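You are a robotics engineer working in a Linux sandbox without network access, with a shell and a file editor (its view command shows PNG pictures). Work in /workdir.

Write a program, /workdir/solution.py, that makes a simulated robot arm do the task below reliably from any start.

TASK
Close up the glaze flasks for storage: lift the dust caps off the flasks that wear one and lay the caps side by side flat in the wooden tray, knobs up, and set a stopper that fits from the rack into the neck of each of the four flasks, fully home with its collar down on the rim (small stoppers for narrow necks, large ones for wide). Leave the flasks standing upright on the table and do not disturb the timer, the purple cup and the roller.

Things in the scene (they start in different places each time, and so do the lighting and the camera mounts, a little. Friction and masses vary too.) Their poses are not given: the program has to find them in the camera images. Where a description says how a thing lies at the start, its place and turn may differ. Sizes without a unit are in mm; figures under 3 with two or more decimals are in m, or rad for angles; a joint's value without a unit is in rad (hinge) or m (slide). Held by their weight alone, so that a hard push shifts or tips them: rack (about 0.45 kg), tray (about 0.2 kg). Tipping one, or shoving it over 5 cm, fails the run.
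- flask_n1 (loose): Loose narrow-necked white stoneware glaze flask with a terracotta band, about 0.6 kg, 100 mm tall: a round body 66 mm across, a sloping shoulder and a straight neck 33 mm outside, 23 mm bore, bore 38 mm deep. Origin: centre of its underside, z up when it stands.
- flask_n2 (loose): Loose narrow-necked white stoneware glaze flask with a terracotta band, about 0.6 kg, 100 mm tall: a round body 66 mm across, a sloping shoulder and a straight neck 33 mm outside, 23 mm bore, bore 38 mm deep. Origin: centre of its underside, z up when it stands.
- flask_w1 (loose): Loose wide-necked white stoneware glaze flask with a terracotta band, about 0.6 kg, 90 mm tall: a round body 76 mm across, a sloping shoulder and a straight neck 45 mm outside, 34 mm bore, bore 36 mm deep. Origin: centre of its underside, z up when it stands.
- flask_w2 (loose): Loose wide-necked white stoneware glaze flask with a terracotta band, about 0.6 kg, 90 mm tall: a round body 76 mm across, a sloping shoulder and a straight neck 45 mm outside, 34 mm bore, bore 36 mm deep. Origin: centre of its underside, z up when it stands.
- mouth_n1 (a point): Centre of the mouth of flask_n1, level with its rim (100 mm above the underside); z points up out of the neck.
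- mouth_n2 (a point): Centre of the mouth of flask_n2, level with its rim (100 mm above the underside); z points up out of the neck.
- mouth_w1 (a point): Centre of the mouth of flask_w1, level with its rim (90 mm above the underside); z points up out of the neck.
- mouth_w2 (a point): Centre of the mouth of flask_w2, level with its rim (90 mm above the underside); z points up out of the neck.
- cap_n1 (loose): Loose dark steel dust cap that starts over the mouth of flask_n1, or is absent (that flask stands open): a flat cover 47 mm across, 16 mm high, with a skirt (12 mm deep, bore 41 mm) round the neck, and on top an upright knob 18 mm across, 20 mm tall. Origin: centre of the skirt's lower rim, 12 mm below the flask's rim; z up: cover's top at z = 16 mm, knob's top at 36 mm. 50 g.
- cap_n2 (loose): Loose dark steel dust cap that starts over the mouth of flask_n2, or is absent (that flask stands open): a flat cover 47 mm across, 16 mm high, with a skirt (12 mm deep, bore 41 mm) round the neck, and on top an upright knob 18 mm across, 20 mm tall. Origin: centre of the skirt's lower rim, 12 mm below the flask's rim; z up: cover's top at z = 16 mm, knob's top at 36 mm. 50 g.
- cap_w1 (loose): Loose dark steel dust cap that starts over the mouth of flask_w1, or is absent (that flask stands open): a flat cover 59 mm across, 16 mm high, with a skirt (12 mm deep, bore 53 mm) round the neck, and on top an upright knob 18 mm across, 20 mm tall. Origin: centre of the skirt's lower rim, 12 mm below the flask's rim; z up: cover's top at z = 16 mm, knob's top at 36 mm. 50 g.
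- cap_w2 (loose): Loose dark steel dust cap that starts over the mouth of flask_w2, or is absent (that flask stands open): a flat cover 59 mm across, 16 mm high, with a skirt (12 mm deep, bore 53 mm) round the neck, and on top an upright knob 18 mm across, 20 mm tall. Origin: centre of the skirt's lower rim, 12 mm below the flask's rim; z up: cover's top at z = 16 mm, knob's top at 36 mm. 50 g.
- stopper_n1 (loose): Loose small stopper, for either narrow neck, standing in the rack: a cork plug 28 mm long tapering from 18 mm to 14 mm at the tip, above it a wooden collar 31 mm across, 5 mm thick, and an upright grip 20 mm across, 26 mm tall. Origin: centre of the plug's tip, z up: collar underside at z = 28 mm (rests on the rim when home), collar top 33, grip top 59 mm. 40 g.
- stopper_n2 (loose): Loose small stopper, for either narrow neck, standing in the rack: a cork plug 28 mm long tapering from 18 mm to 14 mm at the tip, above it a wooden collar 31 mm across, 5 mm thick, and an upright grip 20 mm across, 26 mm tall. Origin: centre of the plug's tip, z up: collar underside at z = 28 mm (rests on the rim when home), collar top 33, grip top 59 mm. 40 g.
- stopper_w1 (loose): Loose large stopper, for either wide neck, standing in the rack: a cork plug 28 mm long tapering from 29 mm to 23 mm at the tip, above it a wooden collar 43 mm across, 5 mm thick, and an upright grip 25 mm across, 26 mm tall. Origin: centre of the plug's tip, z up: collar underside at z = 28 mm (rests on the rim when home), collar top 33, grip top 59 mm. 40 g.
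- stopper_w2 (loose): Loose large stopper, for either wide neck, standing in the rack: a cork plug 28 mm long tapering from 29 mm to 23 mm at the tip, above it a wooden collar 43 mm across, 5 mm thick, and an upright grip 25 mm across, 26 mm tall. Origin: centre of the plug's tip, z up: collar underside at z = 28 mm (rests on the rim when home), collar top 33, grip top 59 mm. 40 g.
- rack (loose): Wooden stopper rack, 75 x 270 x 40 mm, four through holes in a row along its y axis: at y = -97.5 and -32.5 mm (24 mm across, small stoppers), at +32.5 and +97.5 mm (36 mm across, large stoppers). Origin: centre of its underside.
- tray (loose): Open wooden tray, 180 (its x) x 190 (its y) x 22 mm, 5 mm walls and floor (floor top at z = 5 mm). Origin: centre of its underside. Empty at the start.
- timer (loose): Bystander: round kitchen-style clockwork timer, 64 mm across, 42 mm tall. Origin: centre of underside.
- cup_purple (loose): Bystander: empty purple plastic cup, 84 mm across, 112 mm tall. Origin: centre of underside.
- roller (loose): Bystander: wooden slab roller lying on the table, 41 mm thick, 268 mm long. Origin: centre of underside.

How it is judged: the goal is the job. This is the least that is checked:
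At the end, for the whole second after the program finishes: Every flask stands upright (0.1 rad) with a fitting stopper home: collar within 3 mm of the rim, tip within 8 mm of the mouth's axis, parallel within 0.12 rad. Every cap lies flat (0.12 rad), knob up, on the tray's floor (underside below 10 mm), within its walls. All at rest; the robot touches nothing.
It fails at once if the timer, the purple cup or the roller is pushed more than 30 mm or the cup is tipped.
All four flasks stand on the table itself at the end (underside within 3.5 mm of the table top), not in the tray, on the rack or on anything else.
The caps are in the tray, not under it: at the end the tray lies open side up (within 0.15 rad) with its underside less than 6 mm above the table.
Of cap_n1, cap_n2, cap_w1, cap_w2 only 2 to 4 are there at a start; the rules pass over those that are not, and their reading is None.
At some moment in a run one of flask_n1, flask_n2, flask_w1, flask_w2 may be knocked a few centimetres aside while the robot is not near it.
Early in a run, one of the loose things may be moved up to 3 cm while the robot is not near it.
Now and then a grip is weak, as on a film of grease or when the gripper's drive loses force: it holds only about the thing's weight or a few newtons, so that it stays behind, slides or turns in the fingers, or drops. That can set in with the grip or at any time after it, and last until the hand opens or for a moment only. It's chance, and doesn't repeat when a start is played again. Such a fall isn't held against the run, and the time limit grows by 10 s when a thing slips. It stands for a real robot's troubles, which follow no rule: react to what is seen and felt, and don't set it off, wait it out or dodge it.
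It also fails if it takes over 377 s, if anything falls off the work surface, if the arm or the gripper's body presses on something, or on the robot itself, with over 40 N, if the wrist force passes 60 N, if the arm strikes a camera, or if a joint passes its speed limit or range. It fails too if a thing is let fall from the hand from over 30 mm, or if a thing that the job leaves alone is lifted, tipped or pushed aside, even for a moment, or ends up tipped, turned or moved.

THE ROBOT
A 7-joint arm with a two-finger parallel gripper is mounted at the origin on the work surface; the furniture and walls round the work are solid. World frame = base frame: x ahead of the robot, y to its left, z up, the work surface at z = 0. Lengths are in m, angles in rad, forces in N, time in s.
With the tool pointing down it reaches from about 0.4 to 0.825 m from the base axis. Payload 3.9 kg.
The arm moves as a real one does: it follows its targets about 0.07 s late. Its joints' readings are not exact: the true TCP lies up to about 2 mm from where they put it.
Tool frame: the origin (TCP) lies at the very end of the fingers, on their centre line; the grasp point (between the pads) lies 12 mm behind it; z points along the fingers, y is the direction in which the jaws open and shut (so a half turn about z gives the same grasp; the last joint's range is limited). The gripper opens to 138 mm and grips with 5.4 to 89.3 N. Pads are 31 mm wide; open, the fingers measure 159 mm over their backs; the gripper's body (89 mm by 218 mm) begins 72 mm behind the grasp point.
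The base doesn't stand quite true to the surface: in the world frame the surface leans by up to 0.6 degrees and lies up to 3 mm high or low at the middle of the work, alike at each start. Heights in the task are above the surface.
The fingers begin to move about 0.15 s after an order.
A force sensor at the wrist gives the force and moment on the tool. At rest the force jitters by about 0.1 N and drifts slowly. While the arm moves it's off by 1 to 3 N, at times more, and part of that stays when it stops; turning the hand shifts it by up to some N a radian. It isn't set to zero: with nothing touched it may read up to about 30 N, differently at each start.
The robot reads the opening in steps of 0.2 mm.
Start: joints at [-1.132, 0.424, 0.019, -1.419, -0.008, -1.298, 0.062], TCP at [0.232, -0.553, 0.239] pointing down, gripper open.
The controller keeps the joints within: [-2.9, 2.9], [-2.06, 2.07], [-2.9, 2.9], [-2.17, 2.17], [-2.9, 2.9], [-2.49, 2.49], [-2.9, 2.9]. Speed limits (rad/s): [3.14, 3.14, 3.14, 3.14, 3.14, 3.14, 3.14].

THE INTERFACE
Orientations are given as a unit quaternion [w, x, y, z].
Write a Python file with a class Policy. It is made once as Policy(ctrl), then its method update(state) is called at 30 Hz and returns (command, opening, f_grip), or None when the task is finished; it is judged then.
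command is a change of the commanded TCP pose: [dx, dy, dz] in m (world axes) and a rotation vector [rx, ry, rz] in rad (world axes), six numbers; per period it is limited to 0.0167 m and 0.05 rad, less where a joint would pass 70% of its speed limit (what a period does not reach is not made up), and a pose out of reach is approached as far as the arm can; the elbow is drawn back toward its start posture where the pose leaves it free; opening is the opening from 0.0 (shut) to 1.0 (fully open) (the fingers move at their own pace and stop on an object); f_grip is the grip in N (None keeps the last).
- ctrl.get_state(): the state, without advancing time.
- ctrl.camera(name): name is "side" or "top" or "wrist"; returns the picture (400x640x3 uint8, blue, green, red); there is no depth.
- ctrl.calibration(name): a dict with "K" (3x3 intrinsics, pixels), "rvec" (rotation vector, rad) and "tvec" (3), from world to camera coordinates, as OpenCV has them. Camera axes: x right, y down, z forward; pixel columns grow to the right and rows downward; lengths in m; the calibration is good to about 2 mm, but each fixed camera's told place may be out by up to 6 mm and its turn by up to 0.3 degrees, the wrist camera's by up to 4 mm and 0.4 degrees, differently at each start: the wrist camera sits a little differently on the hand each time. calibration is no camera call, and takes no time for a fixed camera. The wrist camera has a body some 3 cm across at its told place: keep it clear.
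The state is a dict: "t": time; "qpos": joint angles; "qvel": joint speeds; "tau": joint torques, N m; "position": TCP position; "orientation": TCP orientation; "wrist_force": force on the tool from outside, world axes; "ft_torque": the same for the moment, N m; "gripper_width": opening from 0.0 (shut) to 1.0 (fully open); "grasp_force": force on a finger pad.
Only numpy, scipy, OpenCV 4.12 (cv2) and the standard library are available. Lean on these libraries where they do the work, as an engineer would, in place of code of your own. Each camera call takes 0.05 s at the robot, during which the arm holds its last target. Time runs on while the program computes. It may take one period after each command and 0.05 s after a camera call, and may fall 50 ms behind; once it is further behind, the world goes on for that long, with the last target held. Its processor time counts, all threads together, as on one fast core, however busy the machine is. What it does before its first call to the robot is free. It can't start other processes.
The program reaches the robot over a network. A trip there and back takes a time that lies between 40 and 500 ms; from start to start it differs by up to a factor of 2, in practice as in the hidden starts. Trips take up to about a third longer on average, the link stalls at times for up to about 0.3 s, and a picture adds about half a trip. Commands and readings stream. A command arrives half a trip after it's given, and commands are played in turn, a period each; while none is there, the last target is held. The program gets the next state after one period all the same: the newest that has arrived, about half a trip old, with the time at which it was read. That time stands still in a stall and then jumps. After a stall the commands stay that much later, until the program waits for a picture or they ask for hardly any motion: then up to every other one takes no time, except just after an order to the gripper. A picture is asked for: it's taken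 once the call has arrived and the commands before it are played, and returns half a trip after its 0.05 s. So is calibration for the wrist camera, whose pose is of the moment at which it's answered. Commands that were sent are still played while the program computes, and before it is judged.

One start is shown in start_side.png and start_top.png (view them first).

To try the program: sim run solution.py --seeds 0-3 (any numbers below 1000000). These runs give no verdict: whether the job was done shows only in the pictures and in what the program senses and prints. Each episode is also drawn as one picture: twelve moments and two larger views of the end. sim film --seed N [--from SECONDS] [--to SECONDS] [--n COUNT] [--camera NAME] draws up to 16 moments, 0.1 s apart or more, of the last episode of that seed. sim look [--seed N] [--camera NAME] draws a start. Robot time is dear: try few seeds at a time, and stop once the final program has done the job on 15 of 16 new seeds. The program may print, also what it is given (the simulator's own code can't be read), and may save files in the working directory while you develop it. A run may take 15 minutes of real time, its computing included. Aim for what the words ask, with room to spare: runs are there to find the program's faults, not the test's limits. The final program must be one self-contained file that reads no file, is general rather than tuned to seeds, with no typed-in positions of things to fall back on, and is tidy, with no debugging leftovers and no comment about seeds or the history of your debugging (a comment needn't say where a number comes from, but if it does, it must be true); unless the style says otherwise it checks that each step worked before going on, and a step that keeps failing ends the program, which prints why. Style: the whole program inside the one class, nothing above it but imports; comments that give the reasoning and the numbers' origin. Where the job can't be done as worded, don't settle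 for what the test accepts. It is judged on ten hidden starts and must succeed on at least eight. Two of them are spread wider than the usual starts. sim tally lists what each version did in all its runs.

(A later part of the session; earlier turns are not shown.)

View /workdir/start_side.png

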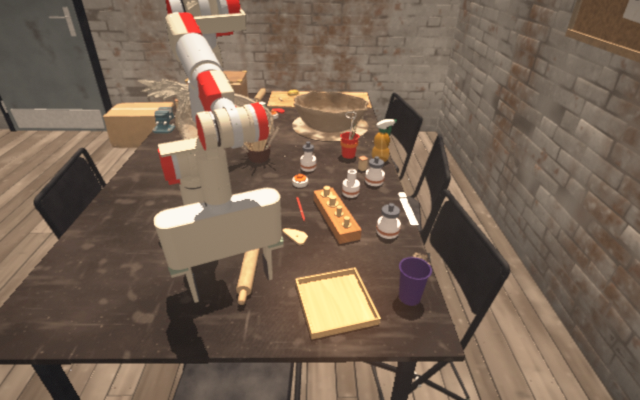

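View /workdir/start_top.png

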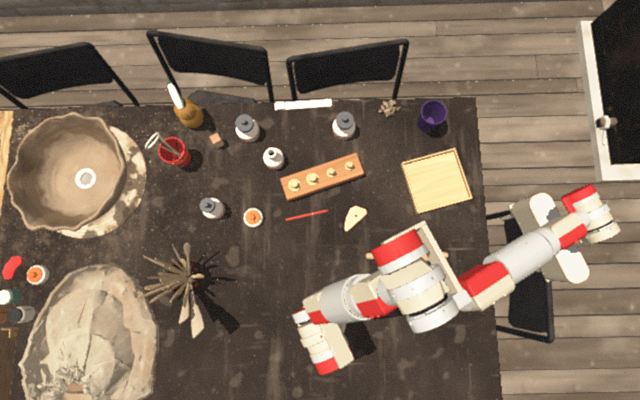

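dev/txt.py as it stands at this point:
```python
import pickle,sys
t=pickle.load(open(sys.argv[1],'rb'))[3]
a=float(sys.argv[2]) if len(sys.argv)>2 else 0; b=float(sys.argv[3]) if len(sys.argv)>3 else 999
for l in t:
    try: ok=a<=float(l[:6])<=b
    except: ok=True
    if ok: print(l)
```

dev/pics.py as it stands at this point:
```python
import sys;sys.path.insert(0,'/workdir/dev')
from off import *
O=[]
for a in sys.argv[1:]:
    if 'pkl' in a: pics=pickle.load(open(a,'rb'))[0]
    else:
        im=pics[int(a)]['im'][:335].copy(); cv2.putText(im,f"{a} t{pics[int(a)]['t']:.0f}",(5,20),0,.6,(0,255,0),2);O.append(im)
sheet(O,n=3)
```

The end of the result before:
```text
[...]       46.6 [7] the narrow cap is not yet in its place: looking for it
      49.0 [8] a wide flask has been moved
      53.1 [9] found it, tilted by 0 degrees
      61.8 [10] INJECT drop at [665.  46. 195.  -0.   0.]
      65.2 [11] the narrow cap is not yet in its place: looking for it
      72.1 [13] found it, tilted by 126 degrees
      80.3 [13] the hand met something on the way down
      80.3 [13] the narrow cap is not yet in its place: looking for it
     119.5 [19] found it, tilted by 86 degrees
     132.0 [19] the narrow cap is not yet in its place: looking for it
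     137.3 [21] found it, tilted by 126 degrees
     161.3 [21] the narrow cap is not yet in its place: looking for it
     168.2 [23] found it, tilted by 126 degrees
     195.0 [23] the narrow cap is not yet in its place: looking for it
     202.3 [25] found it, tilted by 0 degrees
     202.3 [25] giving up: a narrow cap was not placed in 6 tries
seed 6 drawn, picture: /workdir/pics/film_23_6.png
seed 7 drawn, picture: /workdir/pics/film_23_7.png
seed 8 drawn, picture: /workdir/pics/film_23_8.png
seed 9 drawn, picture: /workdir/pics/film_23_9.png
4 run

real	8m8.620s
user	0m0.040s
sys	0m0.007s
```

```bash
cd /workdir && mv data/r_22020367.pkl data/f6.pkl; mv data/r_22020559.pkl data/f7.pkl; mv data/r_22020840.pkl data/f8.pkl; mv data/r_22020497.pkl data/f9.pkl; for i in 6 7 9; do python3 dev/txt.py data/f$i.pkl 24 400; echo; done; python3 dev/txt.py data/f8.pkl | grep -E "press|pick"; sim tally | tail -2
```

```bash
cd /workdir && python3 dev/pics.py data/f7.pkl 6 7 8 9 10 11; cp /tmp/a.png /tmp/b.png; python3 dev/pics.py data/f6.pkl 6 7 8 9 10 11 12 13 14 15 16 17
```

View /tmp/b.png

View /tmp/a.png

```text
  29.5 [5]    . held [ 0.2 -0.2 23. ] lean 0.00 0.75 w 17.2
  30.0 [5] INJECT drop at [657.  18. 195.  -2.   0.]
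  34.9 [6] the narrow cap is not yet in its place: looking for it
  38.6 [7]    . flask r10 narrow open [613.8 -87.6  -2.1] d [ 7.8 -2.9] 0.16
  38.6 [7]    . flask r110 narrow open [619.4 -23.2  -2. ] d [13.4 61.5] 0.90
  38.6 [7] a narrow flask has been moved
  38.6 [7]    . flask r4 narrow open [619.4 -23.2  -2. ] d [0. 0.] 0.90
  38.6 [7]    . flask r4 narrow open [658.7  33.1  -2.1] d [-1.1 -0.6] 0.90
  38.6 [7]    . loose [772.  -4.  24.] [-0.97 -0.06 -0.22] 0.55; [773. -12.  24.] [-0.97 -0.06 -0.22] 0.53
  42.4 [8]    . flask r4 narrow open [660.   33.7  -2.1] d [ 0.2 -0. ] 0.91
  42.4 [8]    . loose [760.  27.  21.] [1.   0.05 0.03] 0.63; [761.  21.  21.] [1.   0.06 0.03] 0.61
  42.4 [8]    . agree None
  46.3 [9]    . loose [801.  21.  24.] [ 0.4  -0.9  -0.19] 0.61; [791.  16.  24.] [ 0.4  -0.9  -0.19] 0.59
  46.3 [9]    . agree None
  46.3 [9]    . agree None
  54.5 [9]    . spots [[204.0, -532.0, -2.0]]
  57.7 [10]    . loose [ 216. -622.   21.] [-0.05 -0.97  0.23] 0.71; [ 309. -583.   24.] [-0.97 -0.01 -0.24] 0.69
  61.3 [11]    . loose [ 246. -634.   22.] [-0.03 -1.    0.03] 0.57; [ 196. -632.   22.] [-0.06 -1.    0.03] 0.54
  61.3 [11]    . agree (array([ 190.3, -620.5,   -3.8]), array([-0.04, -0.99,  0.16]), 0.64)
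  61.3 [11] found it, tilted by 81 degrees
  61.3 [11]    . pick cap at [ 190.3 -620.5   -3.8] ax [-0.04 -0.99  0.16] grasp [190.07, -625.06, -9.82, -1.61, 0.44] jaws 65 cost 1067 sq True direct False
  72.8 [11] the narrow cap is not yet in its place: looking for it
  76.1 [12]    . loose [ 289. -628.   25.] [-0.97 -0.01 -0.26] 0.64; [   7. -601.   22.] [ 0.28  0.96 -0.  ] 0.62
  80.1 [13]    . loose [ 334. -633.   21.] [-1.    0.04  0.01] 0.65; [ 278. -627.   20.] [-0.04 -0.99  0.11] 0.56
  80.1 [13]    . agree None
  84.4 [14]    . loose [ 296. -601.   25.] [-0.94  0.18 -0.28] 0.43
  84.4 [14]    . agree None
  84.4 [14]    . agree None
  90.5 [14]    . spots []
  94.8 [15]    . loose [ 228. -570.   25.] [ 0.01 -0.97 -0.22] 0.62; [  97. -730.   25.] [-0.03  0.97 -0.25] 0.60
  97.9 [16]    . loose [ 202. -606.   20.] [-0.04 -0.98  0.2 ] 0.73; [ 237. -610.   25.] [ 0.04  0.98 -0.2 ] 0.63
  97.9 [16]    . agree None
 102.6 [17]    . loose [ 179. -577.   25.] [ 0.   -0.94 -0.35] 0.62; [ 231. -577.   25.] [ 0.   -0.94 -0.35] 0.61
 102.6 [17]    . agree None
 102.6 [17]    . agree None
 110.0 [17]    . spots []
 110.0 [17] giving up: cannot find the fallen narrow cap

  26.7 [5]    . flask r10 narrow capped [ 588.1 -203.7   -3.2] d [0.1 1. ] 0.74
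  26.7 [5]    . uncap [ 587.9 -203.4   84.8] d [-0.2  0.3] ax [0. 0. 1.] 0.58
  26.7 [5]    . pick cap at [ 587.9 -203.4   84.8] ax [0. 0. 1.] grasp [587.9, -203.4, 107.75, -1.57, 0.0] jaws 44 cost 74 sq True direct True
  32.1 [6]    . held [-0.4 -0.1 23. ] lean 0.00 0.70 w 17.4
  32.7 [6] INJECT drop at [ 576. -216.  195.   -1.    0.]
  36.5 [7] the narrow cap is not yet in its place: looking for it
  39.2 [8]    . flask r4 narrow open [ 587.6 -202.1   -3.3] d [-0.5  1.6] 0.86
  39.2 [8]    . loose [ 520. -212.   25.] [ 0.6  -0.55 -0.58] 0.60; [ 521. -212.   28.] [ 0.6  -0.55 -0.58] 0.58
  41.9 [9]    . loose [ 521. -213.   28.] [ 0.58 -0.55 -0.6 ] 0.61; [ 522. -210.   29.] [ 0.48 -0.61 -0.63] 0.57
  41.9 [9]    . agree (array([ 520.3, -211.5,   25. ]), array([ 0.59, -0.56, -0.57]), 0.59)
  41.9 [9] found it, tilted by 125 degrees
  41.9 [9]    . pick cap at [ 520.3 -211.5   25. ] ax [ 0.59 -0.56 -0.57] grasp [532.17, -215.97, 7.78, 0.26, -0.45] jaws 62 cost 1295 sq False direct False
  64.1 [9] the narrow cap is not yet in its place: looking for it
  66.9 [10]    . flask r4 wide open [440.6 259.8  -3.1] d [1.3 1.3] 0.84
  66.9 [10]    . loose [401. 385.  24.] [ 0.11  0.81 -0.58] 0.66; [401. 385.  24.] [ 0.07  0.81 -0.58] 0.64
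  69.7 [11]    . flask r4 wide open [440.2 258.7  -3.1] d [0.9 0.2] 0.89
  69.7 [11]    . loose [401. 384.  25.] [ 0.06  0.83 -0.56] 0.67; [401. 384.  25.] [ 0.04  0.83 -0.56] 0.67
  69.7 [11]    . agree (array([400.5, 385.2,  25.1]), array([ 0.11,  0.79, -0.6 ]), 0.66)
  69.7 [11] found it, tilted by 127 degrees
  69.7 [11]    . pick cap at [400.5 385.2  25.1] ax [ 0.11  0.79 -0.6 ] grasp [400.82, 387.57, 13.36, 1.43, 0.52] jaws 65 cost 567 sq True direct False

  31.3 [5]    . flask r10 narrow capped [665.6  60.7  -3.1] d [0.7 1.1] 0.88
  31.3 [5]    . uncap [665.5  61.   85. ] d [-0.1  0.3] ax [0. 0. 1.] 0.82
  31.3 [5]    . pick cap at [665.5  61.   85. ] ax [0. 0. 1.] grasp [665.48, 61.05, 107.96, -0.26, 0.0] jaws 44 cost 109 sq True direct True
  37.6 [6]    . held [ 0.  -0.2 29.5] lean 0.00 0.76 w 17.0
  37.6 [6] the grip is slipping: putting the thing back to take it anew
  39.9 [7]    . held [-0.  -0.2 29.5] lean 0.00 0.82 w 17.0
  44.1 [7]    . press v6 hit True above goal 5.9 xy [0.1 0.3]
  46.6 [7] the narrow cap is not yet in its place: looking for it
  49.0 [8]    . flask r10 wide open [ 699.6 -135.    -3.2] d [11.1  1. ] 0.09
  49.0 [8]    . flask r110 wide open [636.5 -91.2  -2.8] d [-52.   44.8] 0.88
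  49.0 [8] a wide flask has been moved
  49.0 [8]    . flask r4 wide open [636.5 -91.2  -2.8] d [ 0. -0.] 0.88
  49.0 [8]    . flask r4 narrow capped [666.6  60.3  -3.1] d [ 1.  -0.4] 0.92
  49.0 [8]    . loose [666.  61.  85.] [ 0.   -0.03  1.  ] 0.90; [666.  61.  90.] [0.07 0.01 1.  ] 0.90
  53.1 [9]    . flask r4 narrow capped [666.7  62.1  -3.1] d [1.1 1.4] 0.81
  53.1 [9]    . loose [666.  63.  90.] [-0.01  0.14  0.99] 0.83; [666.  62.  85.] [0.02 0.01 1.  ] 0.82
  53.1 [9]    . agree (array([666.4,  61.9,  84.9]), array([0., 0., 1.]), 0.83)
  53.1 [9] found it, tilted by 0 degrees
  53.1 [9]    . pick cap at [666.4  61.9  84.9] ax [0. 0. 1.] grasp [666.39, 61.87, 107.94, 0.0, 0.0] jaws 44 cost 118 sq True direct True
  61.4 [10]    . held [-0.6 -0.2 23. ] lean 0.00 0.71 w 17.4
  61.8 [10] INJECT drop at [665.  46. 195.  -0.   0.]
  65.2 [11] the narrow cap is not yet in its place: looking for it
  67.8 [12]    . flask r4 wide open [635.2 -93.3  -2.8] d [-1.3 -2.2] 0.91
  67.8 [12]    . flask r4 narrow open [665.9  59.6  -3. ] d [ 0.3 -1.1] 0.91
  67.8 [12]    . loose [715.   3.  24.] [ 0.36  0.73 -0.58] 0.65; [715.   3.  28.] [ 0.36  0.73 -0.58] 0.65
  72.1 [13]    . flask r4 wide open [636.2 -92.5  -2.8] d [-0.2 -1.3] 0.89
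  72.1 [13]    . flask r4 narrow open [667.   60.1  -3.1] d [ 1.5 -0.6] 0.91
  72.1 [13]    . loose [762.  -3.  19.] [0.99 0.06 0.11] 0.83; [759.  41.  19.] [0.99 0.06 0.11] 0.68
  72.1 [13]    . agree (array([716.5,   3.5,  24.6]), array([ 0.31,  0.75, -0.59]), 0.61)
  72.1 [13] found it, tilted by 126 degrees
  72.1 [13]    . pick cap at [716.5   3.5  24.6] ax [ 0.31  0.75 -0.59] grasp [720.77, 13.58, 12.06, -1.97, 0.52] jaws 65 cost 1624 sq True direct False
  80.3 [13]    . press v15 hit True above goal 28.7 xy [0.7 0.4]
  80.3 [13] the hand met something on the way down
  80.3 [13] the narrow cap is not yet in its place: looking for it
  85.6 [14]    . flask r4 narrow open [664.2  59.5  -3. ] d [-1.3 -1.2] 0.88
  85.6 [14]    . loose [853.  68.  19.] [-0.47  0.88  0.06] 0.70; [847.  65.  19.] [-0.48  0.88  0.05] 0.67
  90.7 [15]    . flask r4 narrow open [665.2  59.5  -3.1] d [-0.4 -1.2] 0.87
  90.7 [15]    . loose [835.  75.  19.] [-0.2   0.98  0.01] 0.68; [838.  75.  19.] [-0.33  0.94  0.03] 0.63
  90.7 [15]    . agree None
  94.3 [16]    . flask r4 narrow open [665.3  59.6  -3. ] d [-0.3 -1.1] 0.87
  94.3 [16]    . loose [758.  91.  19.] [ 1.    0.05 -0.01] 0.70; [758. 100.  19.] [ 1.    0.05 -0.01] 0.63
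  94.3 [16]    . agree None
  94.3 [16]    . agree None
 104.5 [16]    . spots [[716.0, 8.0, -3.0]]
 111.3 [17]    . flask r4 wide open [635.8 -93.9  -2.8] d [-0.7 -2.7] 0.89
 111.3 [17]    . flask r4 narrow open [664.7  59.9  -3.1] d [-0.9 -0.8] 0.89
 111.3 [17]    . loose [822. -41.  23.] [-0.96 -0.14 -0.23] 0.67; [806. -32.  19.] [0.97 0.15 0.18] 0.64
 115.1 [18]    . loose [767. -81.  23.] [ 0.97  0.01 -0.23] 0.61; [824.  27.  19.] [ 0.08 -0.99 -0.07] 0.58
 115.1 [18]    . agree None
 119.5 [19]    . flask r4 wide open [634.5 -95.8  -2.8] d [-1.9 -4.6] 0.92
 119.5 [19]    . loose [ 836. -116.   22.] [-0.97 -0.14 -0.22] 0.70; [ 819. -112.   19.] [0.97 0.14 0.17] 0.69
 119.5 [19]    . agree (array([759.7,  34.3,  19.2]), array([1.  , 0.05, 0.06]), 0.53)
 119.5 [19] found it, tilted by 86 degrees
 119.5 [19]    . pick cap at [759.7  34.3  19.2] ax [1.   0.05 0.06] grasp [768.38, 34.79, 11.7, 0.05, -0.09] jaws 65 cost 1641 sq True direct False
 132.0 [19] the narrow cap is not yet in its place: looking for it
 133.8 [20]    . flask r4 narrow open [665.1  60.6  -3.1] d [-0.5 -0.1] 0.90
 133.8 [20]    . loose [794.  53.  19.] [-0.12  0.99  0.02] 0.64; [785.  56.  19.] [ 0.2  -0.98 -0.04] 0.57
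 137.3 [21]    . flask r4 narrow open [665.7  61.2  -3. ] d [0.1 0.5] 0.92
 137.3 [21]    . loose [757. 124.  19.] [ 1.    0.07 -0.02] 0.63; [821.  40.  19.] [0.99 0.12 0.05] 0.61
 137.3 [21]    . agree (array([716.9,   3.5,  24.7]), array([ 0.33,  0.74, -0.59]), 0.55)
 137.3 [21] found it, tilted by 126 degrees
 137.3 [21]    . pick cap at [716.9   3.5  24.7] ax [ 0.33  0.74 -0.59] grasp [719.56, 9.36, 7.35, 1.1, -0.45] jaws 61 cost 1850 sq False direct False
 161.3 [21] the narrow cap is not yet in its place: looking for it
 164.8 [22]    . loose [ 368. -341.   27.] [ 0.58  0.57 -0.59] 0.64; [ 368. -341.   30.] [ 0.51  0.63 -0.59] 0.63
 168.2 [23]    . loose [ 367. -340.   27.] [ 0.52  0.63 -0.58] 0.66; [ 367. -340.   27.] [ 0.51  0.63 -0.59] 0.65
 168.2 [23]    . agree (array([ 366.6, -340. ,   27.1]), array([ 0.52,  0.63, -0.58]), 0.62)
 168.2 [23] found it, tilted by 126 degrees
 168.2 [23]    . pick cap at [ 366.6 -340.    27.1] ax [ 0.52  0.63 -0.58] grasp [367.16, -339.39, 16.79, 0.88, 0.79] jaws 65 cost 460 sq True direct False
 195.0 [23] the narrow cap is not yet in its place: looking for it
 198.5 [24]    . loose [ 397. -313.   -2.] [-0.06 -0.08  1.  ] 0.81; [ 397. -313.    4.] [-0.08 -0.07  0.99] 0.79
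 202.3 [25]    . loose [ 397. -315.    4.] [0.01 0.04 1.  ] 0.81; [ 396. -315.   -2.] [0.04 0.04 1.  ] 0.81
 202.3 [25]    . agree (array([ 396.2, -313.8,   -1. ]), array([0., 0., 1.]), 0.78)
 202.3 [25] found it, tilted by 0 degrees
 202.3 [25] giving up: a narrow cap was not placed in 6 tries

  24.4 [5]    . pick cap at [359.8 244.1  78. ] ax [0. 0. 1.] grasp [359.78, 244.06, 100.98, -1.57, 0.0] jaws 44 cost 81 sq True direct True
  43.0 [9]    . pick cap at [505.7 127.3  -0.7] ax [0. 0. 1.] grasp [505.67, 127.33, 22.29, 1.05, 0.0] jaws 44 cost 42 sq True direct True
  62.5 [12]    . press v6 hit True above goal 4.0 xy [-0.3 -0.3]
  69.3 [14]    . pick cap at [ 638.3 -198.7   86.3] ax [0. 0. 1.] grasp [638.28, -198.74, 109.29, 0.79, 0.0] jaws 44 cost 78 sq True direct True
  83.2 [17]    . press v6 hit True above goal 7.4 xy [-0.3 -0.3]
  91.3 [19]    . pick cap at [652.3 135.8  86.8] ax [0. 0. 1.] grasp [652.32, 135.81, 109.81, -0.79, 0.0] jaws 44 cost 94 sq True direct True
 107.8 [22]    . press v6 hit True above goal 8.7 xy [-0.1 -0.5]
 115.5 [24]    . pick stopper at [542.6  -6.7   7.4] ax [0. 0. 1.] grasp [542.61, -6.74, 48.44, -2.09, 0.0] jaws 44 cost 141 sq True direct True
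 137.8 [27]    . press v6 hit True above goal 2.3 xy [0. 0.]
 145.8 [29]    . pick stopper at [515.8 -67.4   7.4] ax [0. 0. 1.] grasp [515.85, -67.39, 48.42, -0.52, 0.0] jaws 44 cost 8 sq True direct True
 162.0 [34]    . pick stopper at [460.4 133.1  10.9] ax [-0.33  0.9   0.3 ] grasp [451.39, 159.54, 9.98, -0.79, -0.45] jaws 59 cost 1253 sq False direct False
 186.3 [36]    . pick stopper at [426.  348.2  11. ] ax [-0.33  0.89  0.3 ] grasp [409.59, 392.59, 14.7, -1.22, -0.52] jaws 44 cost 164 sq True direct True
 210.7 [39]    . press v6 hit True above goal 1.1 xy [-0.7  1.1]
 220.2 [41]    . pick stopper at [ 489.8 -127.3    7.4] ax [0. 0. 1.] grasp [489.79, -127.29, 48.41, -0.43, 0.0] jaws 44 cost 3 sq True direct True
 234.5 [44]    . press v6 hit True above goal 3.7 xy [-0.1 -0.1]
 241.2 [46]    . pick stopper at [ 463.1 -187.7    7.4] ax [0. 0. 1.] grasp [463.05, -187.74, 48.4, 0.35, 0.0] jaws 44 cost 135 sq True direct True
 259.7 [49]    . press v6 hit True above goal 1.6 xy [-0.1  0.1]
version 11, dev/run.py: 4 runs, on seeds 6-9; peak wrist force 61 N, highest fall 259 mm, largest shift of a thing to be left alone 0 mm
The program as it stands hasn't run.
```

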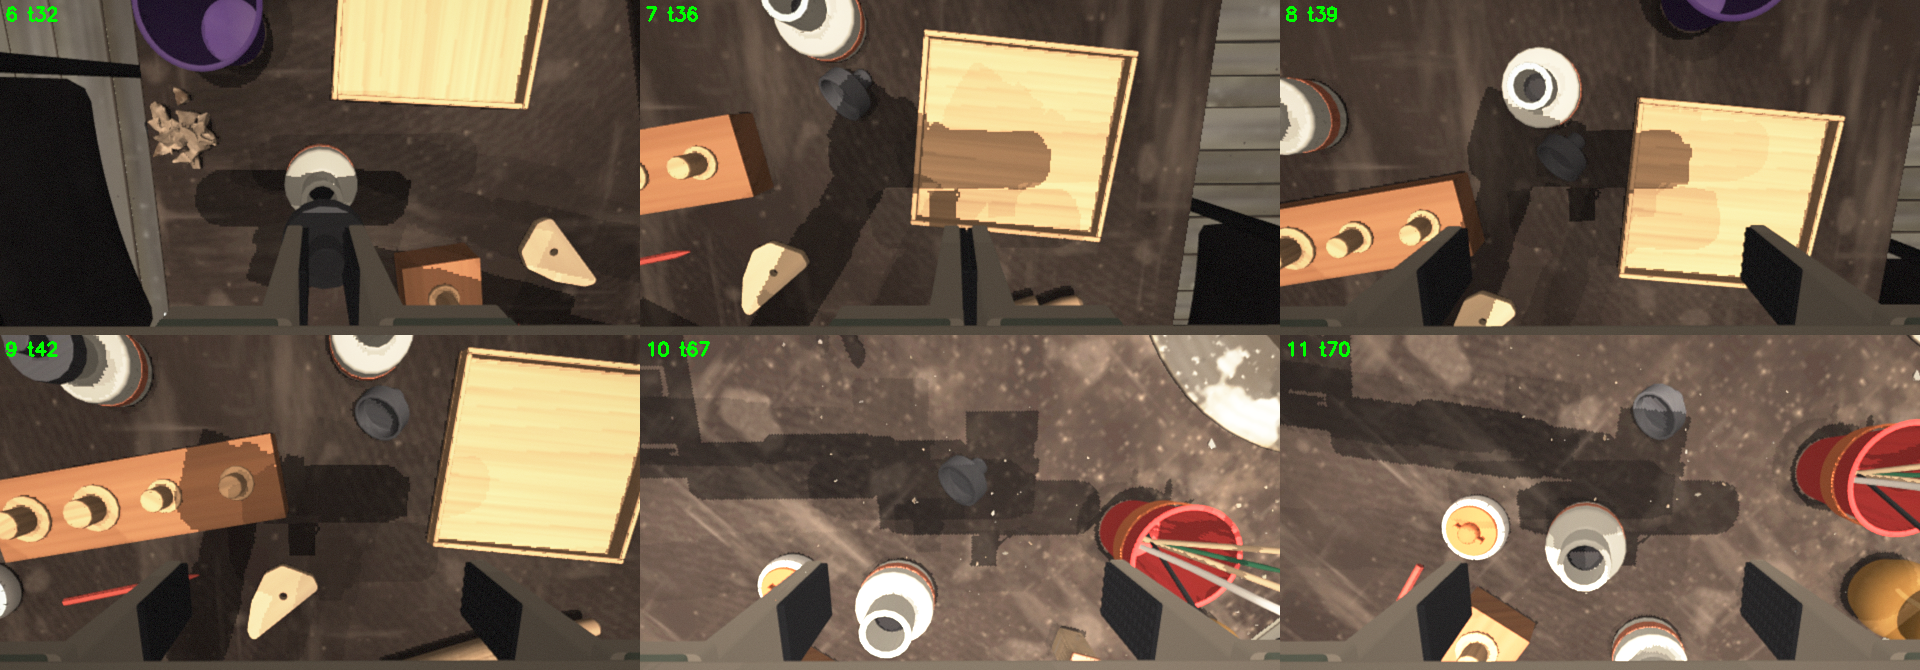

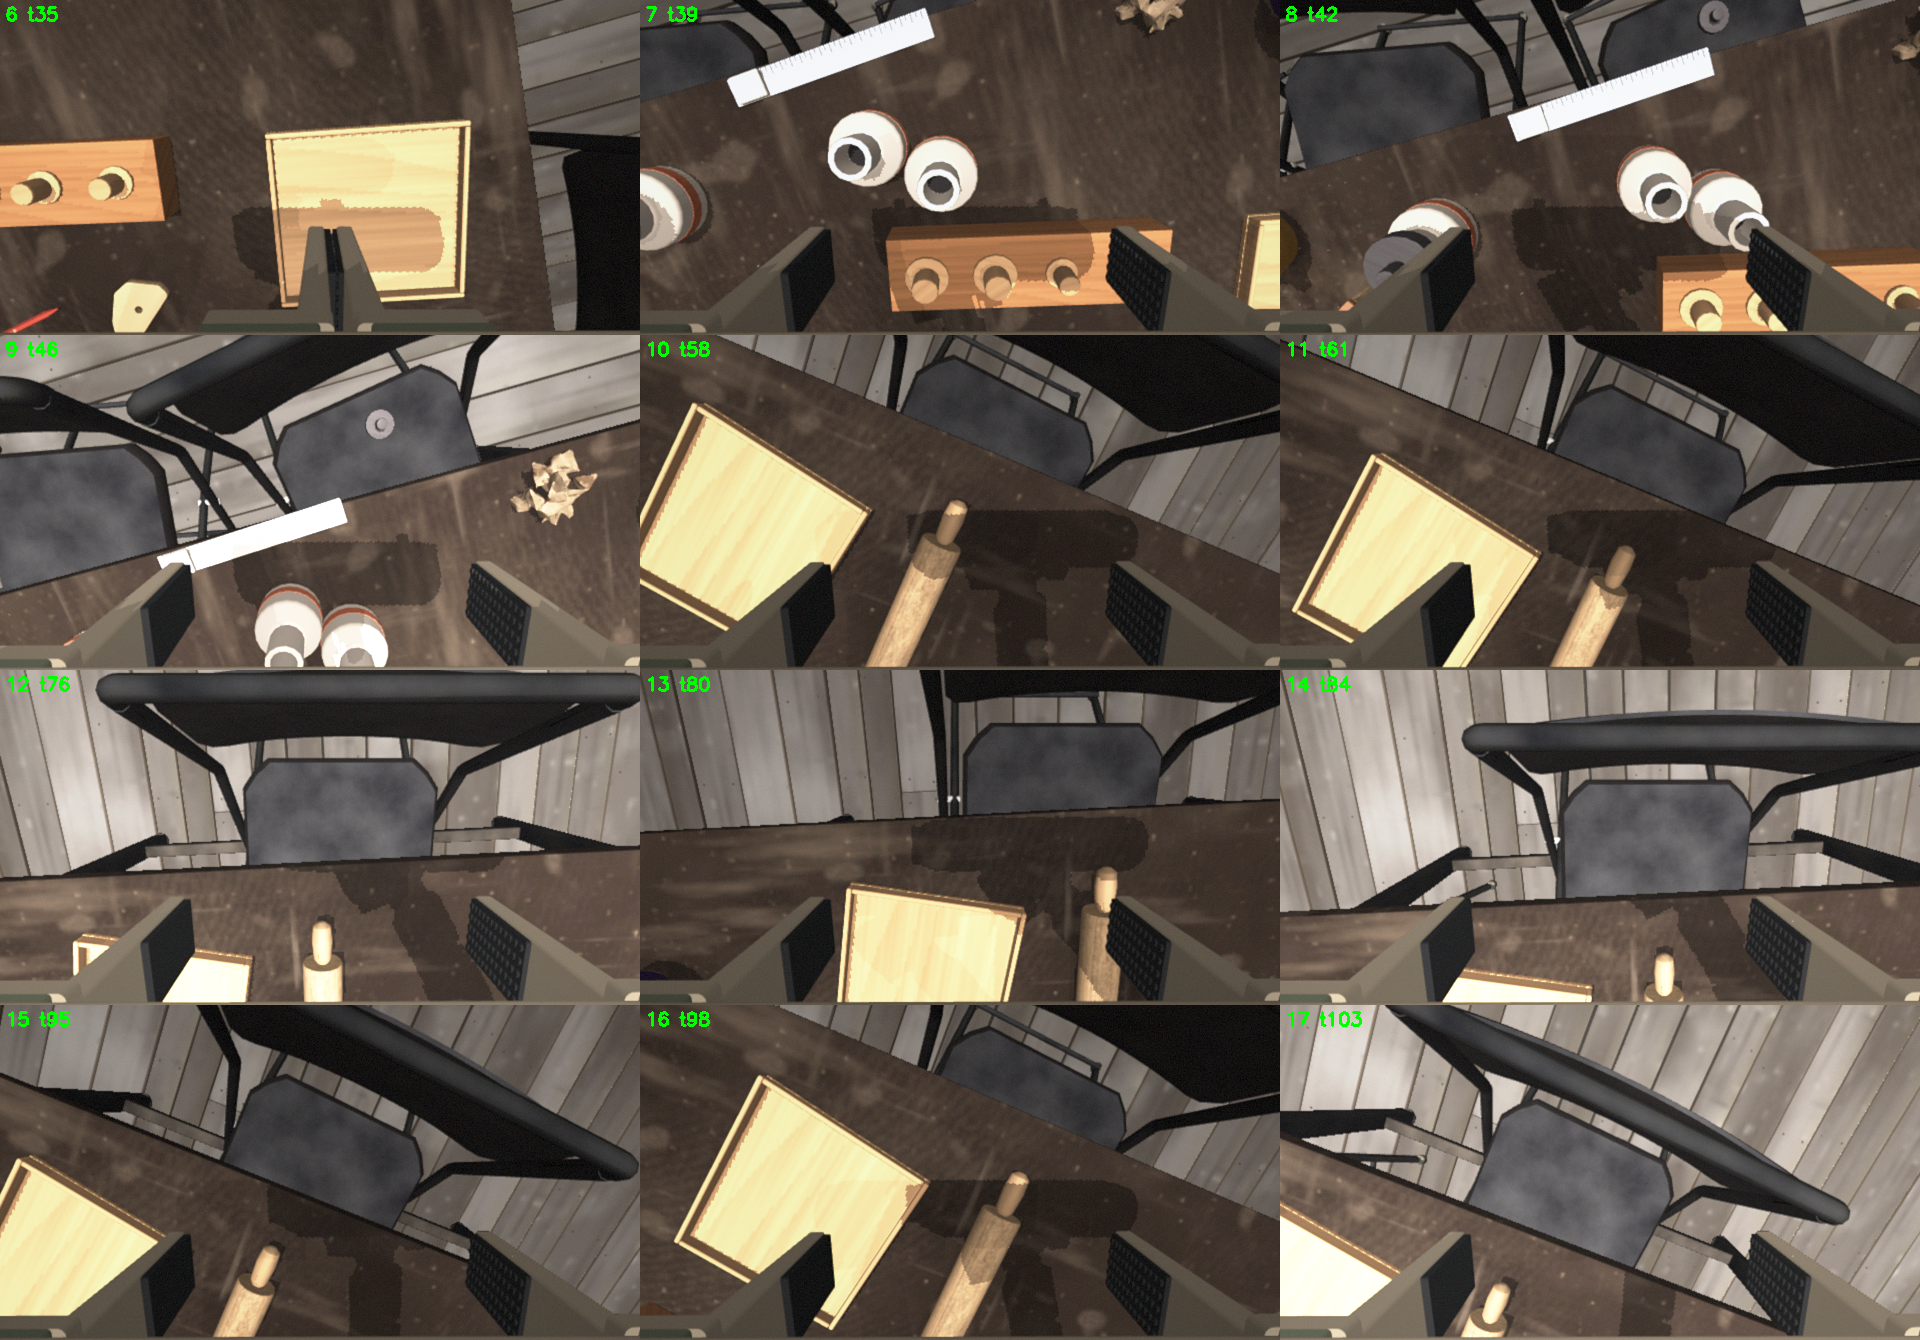

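```bash
cd /workdir && sim film --seed 7 --from 74 --to 87 --n 8 --camera side; python3 - <<'E'
import pickle,numpy as np
np.set_printoptions(precision=2,suppress=True,linewidth=220)
pics,log,keep,txt=pickle.load(open('data/f7.pkl','rb'))
print(log[log[:,0]>72][::10][:,:15]); print([(f.origin,f.state) for f in keep['flasks']],keep['rack'].origin,keep['tray'].origin)
E
python3 dev/pics.py data/f9.pkl 12 13 14 15 16 17 19 21 23
```

View /workdir/pics/film_23_7.png

View /tmp/a.png

```text
picture: /workdir/pics/part_8_7.png
[[ 72.04 411.93 351.67 211.13   1.81  -9.01   1.16  65.06   0.    65.   408.31 368.8  219.33   1.6    0.42]
 [ 72.37 403.61 375.41 217.91   1.25 -10.79   0.75  65.06   0.    65.   402.47 383.62 223.8    1.46   0.5 ]
 [ 72.67 399.52 387.1  221.85   1.56  -9.06   0.76  65.06   0.    65.   400.83 387.55 224.99   1.43   0.52]
 [ 72.99 400.13 388.23 224.73   1.32  -9.11   0.96  65.06   0.    65.   400.82 387.57 225.     1.43   0.52]
 [ 73.34 400.76 387.91 224.01   0.83  -9.31   0.93  65.06   0.    65.   400.82 387.57 202.74   1.43   0.52]
 [ 73.69 402.21 388.7  201.67  -0.21  -7.61   0.06  65.06   0.    65.   400.82 387.57 123.31   1.43   0.52]
 [ 74.03 403.26 388.22 120.68   2.23  -9.03   1.83  65.06   0.    65.   400.82 387.57  57.19   1.43   0.52]
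 [ 74.37 402.41 387.93  55.98   0.67  -9.25  -0.08  65.06   0.    65.   400.82 387.57  48.36   1.43   0.52]
 [ 74.69 401.17 387.71  48.65   1.09  -9.19   1.03  65.06   0.    65.   400.82 387.57  48.36   1.43   0.52]
 [ 75.03 400.1  387.82  47.69   0.98  -9.19   0.97  65.06   0.    65.   400.82 387.57  47.87   1.43   0.52]
 [ 75.37 400.69 387.37  47.18   1.    -9.35   1.06  65.06   0.    65.   400.82 387.57  42.94   1.43   0.52]
 [ 75.68 401.06 387.7   43.61   1.23  -9.45   1.22  65.06   0.    65.   400.82 387.57  38.01   1.43   0.52]
 [ 76.03 400.99 387.46  37.71   0.88  -9.59   0.91  65.06   0.    65.   400.82 387.57  33.08   1.43   0.52]
 [ 76.38 400.98 387.46  32.55   0.72  -9.62   0.94  65.06   0.    65.   400.82 387.57  28.15   1.43   0.52]
 [ 76.67 401.01 387.45  28.12   0.91  -9.47   0.91  65.06   0.    65.   400.82 387.57  23.22   1.43   0.52]
 [ 77.03 400.99 387.47  22.85   0.7   -9.63   0.87  65.06   0.    65.   400.82 387.57  18.29   1.43   0.52]
 [ 77.33 400.98 387.49  18.51   1.07  -9.49   0.87  65.06   0.    65.   400.82 387.57  13.36   1.43   0.52]
 [ 77.7  400.88 387.4   13.29   0.76  -9.19   0.69  65.06   0.    65.   400.82 387.57  13.36   1.43   0.52]
 [ 77.99 400.99 387.46  13.22   0.97  -9.35   0.84  65.06   0.     0.   400.82 387.57  13.36   1.43   0.52]
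 [ 78.36 401.07 387.58  13.17   1.05  -9.42   1.05  46.91  20.     0.   400.82 387.57  13.36   1.43   0.52]
 [ 78.68 400.89 387.17  13.02   1.17  -9.24   1.68  46.91  20.     0.   402.47 389.17  17.88   1.43   0.52]
 [ 79.02 400.46 386.07  14.9    0.85  -9.01   0.06  46.91  20.     0.   401.72 388.44  28.6    1.43   0.52]
 [ 79.37 401.29 387.33  27.87   0.7   -9.56   0.45  46.91  20.     0.   400.82 387.57  41.39   1.43   0.52]
 [ 79.71 401.26 387.24  42.46   1.51  -8.91   0.11  46.91  20.     0.   400.82 387.57  68.8    1.43   0.52]
 [ 80.04 400.99 387.04  75.94   1.01  -9.59  -0.88  46.91  20.     0.   400.82 387.57 151.17   1.43   0.52]
 [ 80.36 401.07 387.25 157.26   1.11  -9.83   1.21  46.91  20.     0.   400.82 387.57 216.46   1.43   0.52]
 [ 80.96 400.53 387.52 225.25   0.94  -8.92   0.34  46.91  20.     0.   400.83 387.58 225.     1.43   0.52]
 [ 81.32 401.04 387.32 225.34   0.98  -9.11   0.36  46.91  20.     0.   401.3  388.14 225.13   1.43   0.51]
 [ 81.67 403.32 390.06 226.84   1.79  -8.72   0.31  46.91  20.     0.   403.17 390.36 225.62   1.46   0.47]
 [ 82.01 404.46 390.72 226.41   1.03  -9.48   0.34  46.91  20.     0.   406.9  394.79 226.61   1.52   0.38]
 [ 82.34 407.74 395.23 227.21   1.03  -9.82   0.37  46.91  20.     0.   412.48 401.47 228.1    1.61   0.25]
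 [ 82.64 412.73 401.18 228.95   0.41  -9.34  -0.    46.91  20.     0.   419.58 410.03 229.99   1.72   0.08]
 [ 83.01 420.4  410.34 231.47   0.76  -9.16   0.62  46.91  20.     0.   427.61 419.79 232.15   1.85  -0.1 ]]
[(array([439.3 , 258.48,  -2.  ]), 'open'), (array([ 588.1 , -203.71,   -3.25]), 'open'), (array([608.22,  48.23,  -2.23]), 'capped'), (array([576.48, 214.89,  -2.06]), 'capped')] [452.59   9.39  -2.34] [ 482.2  -368.84   -2.66]
```

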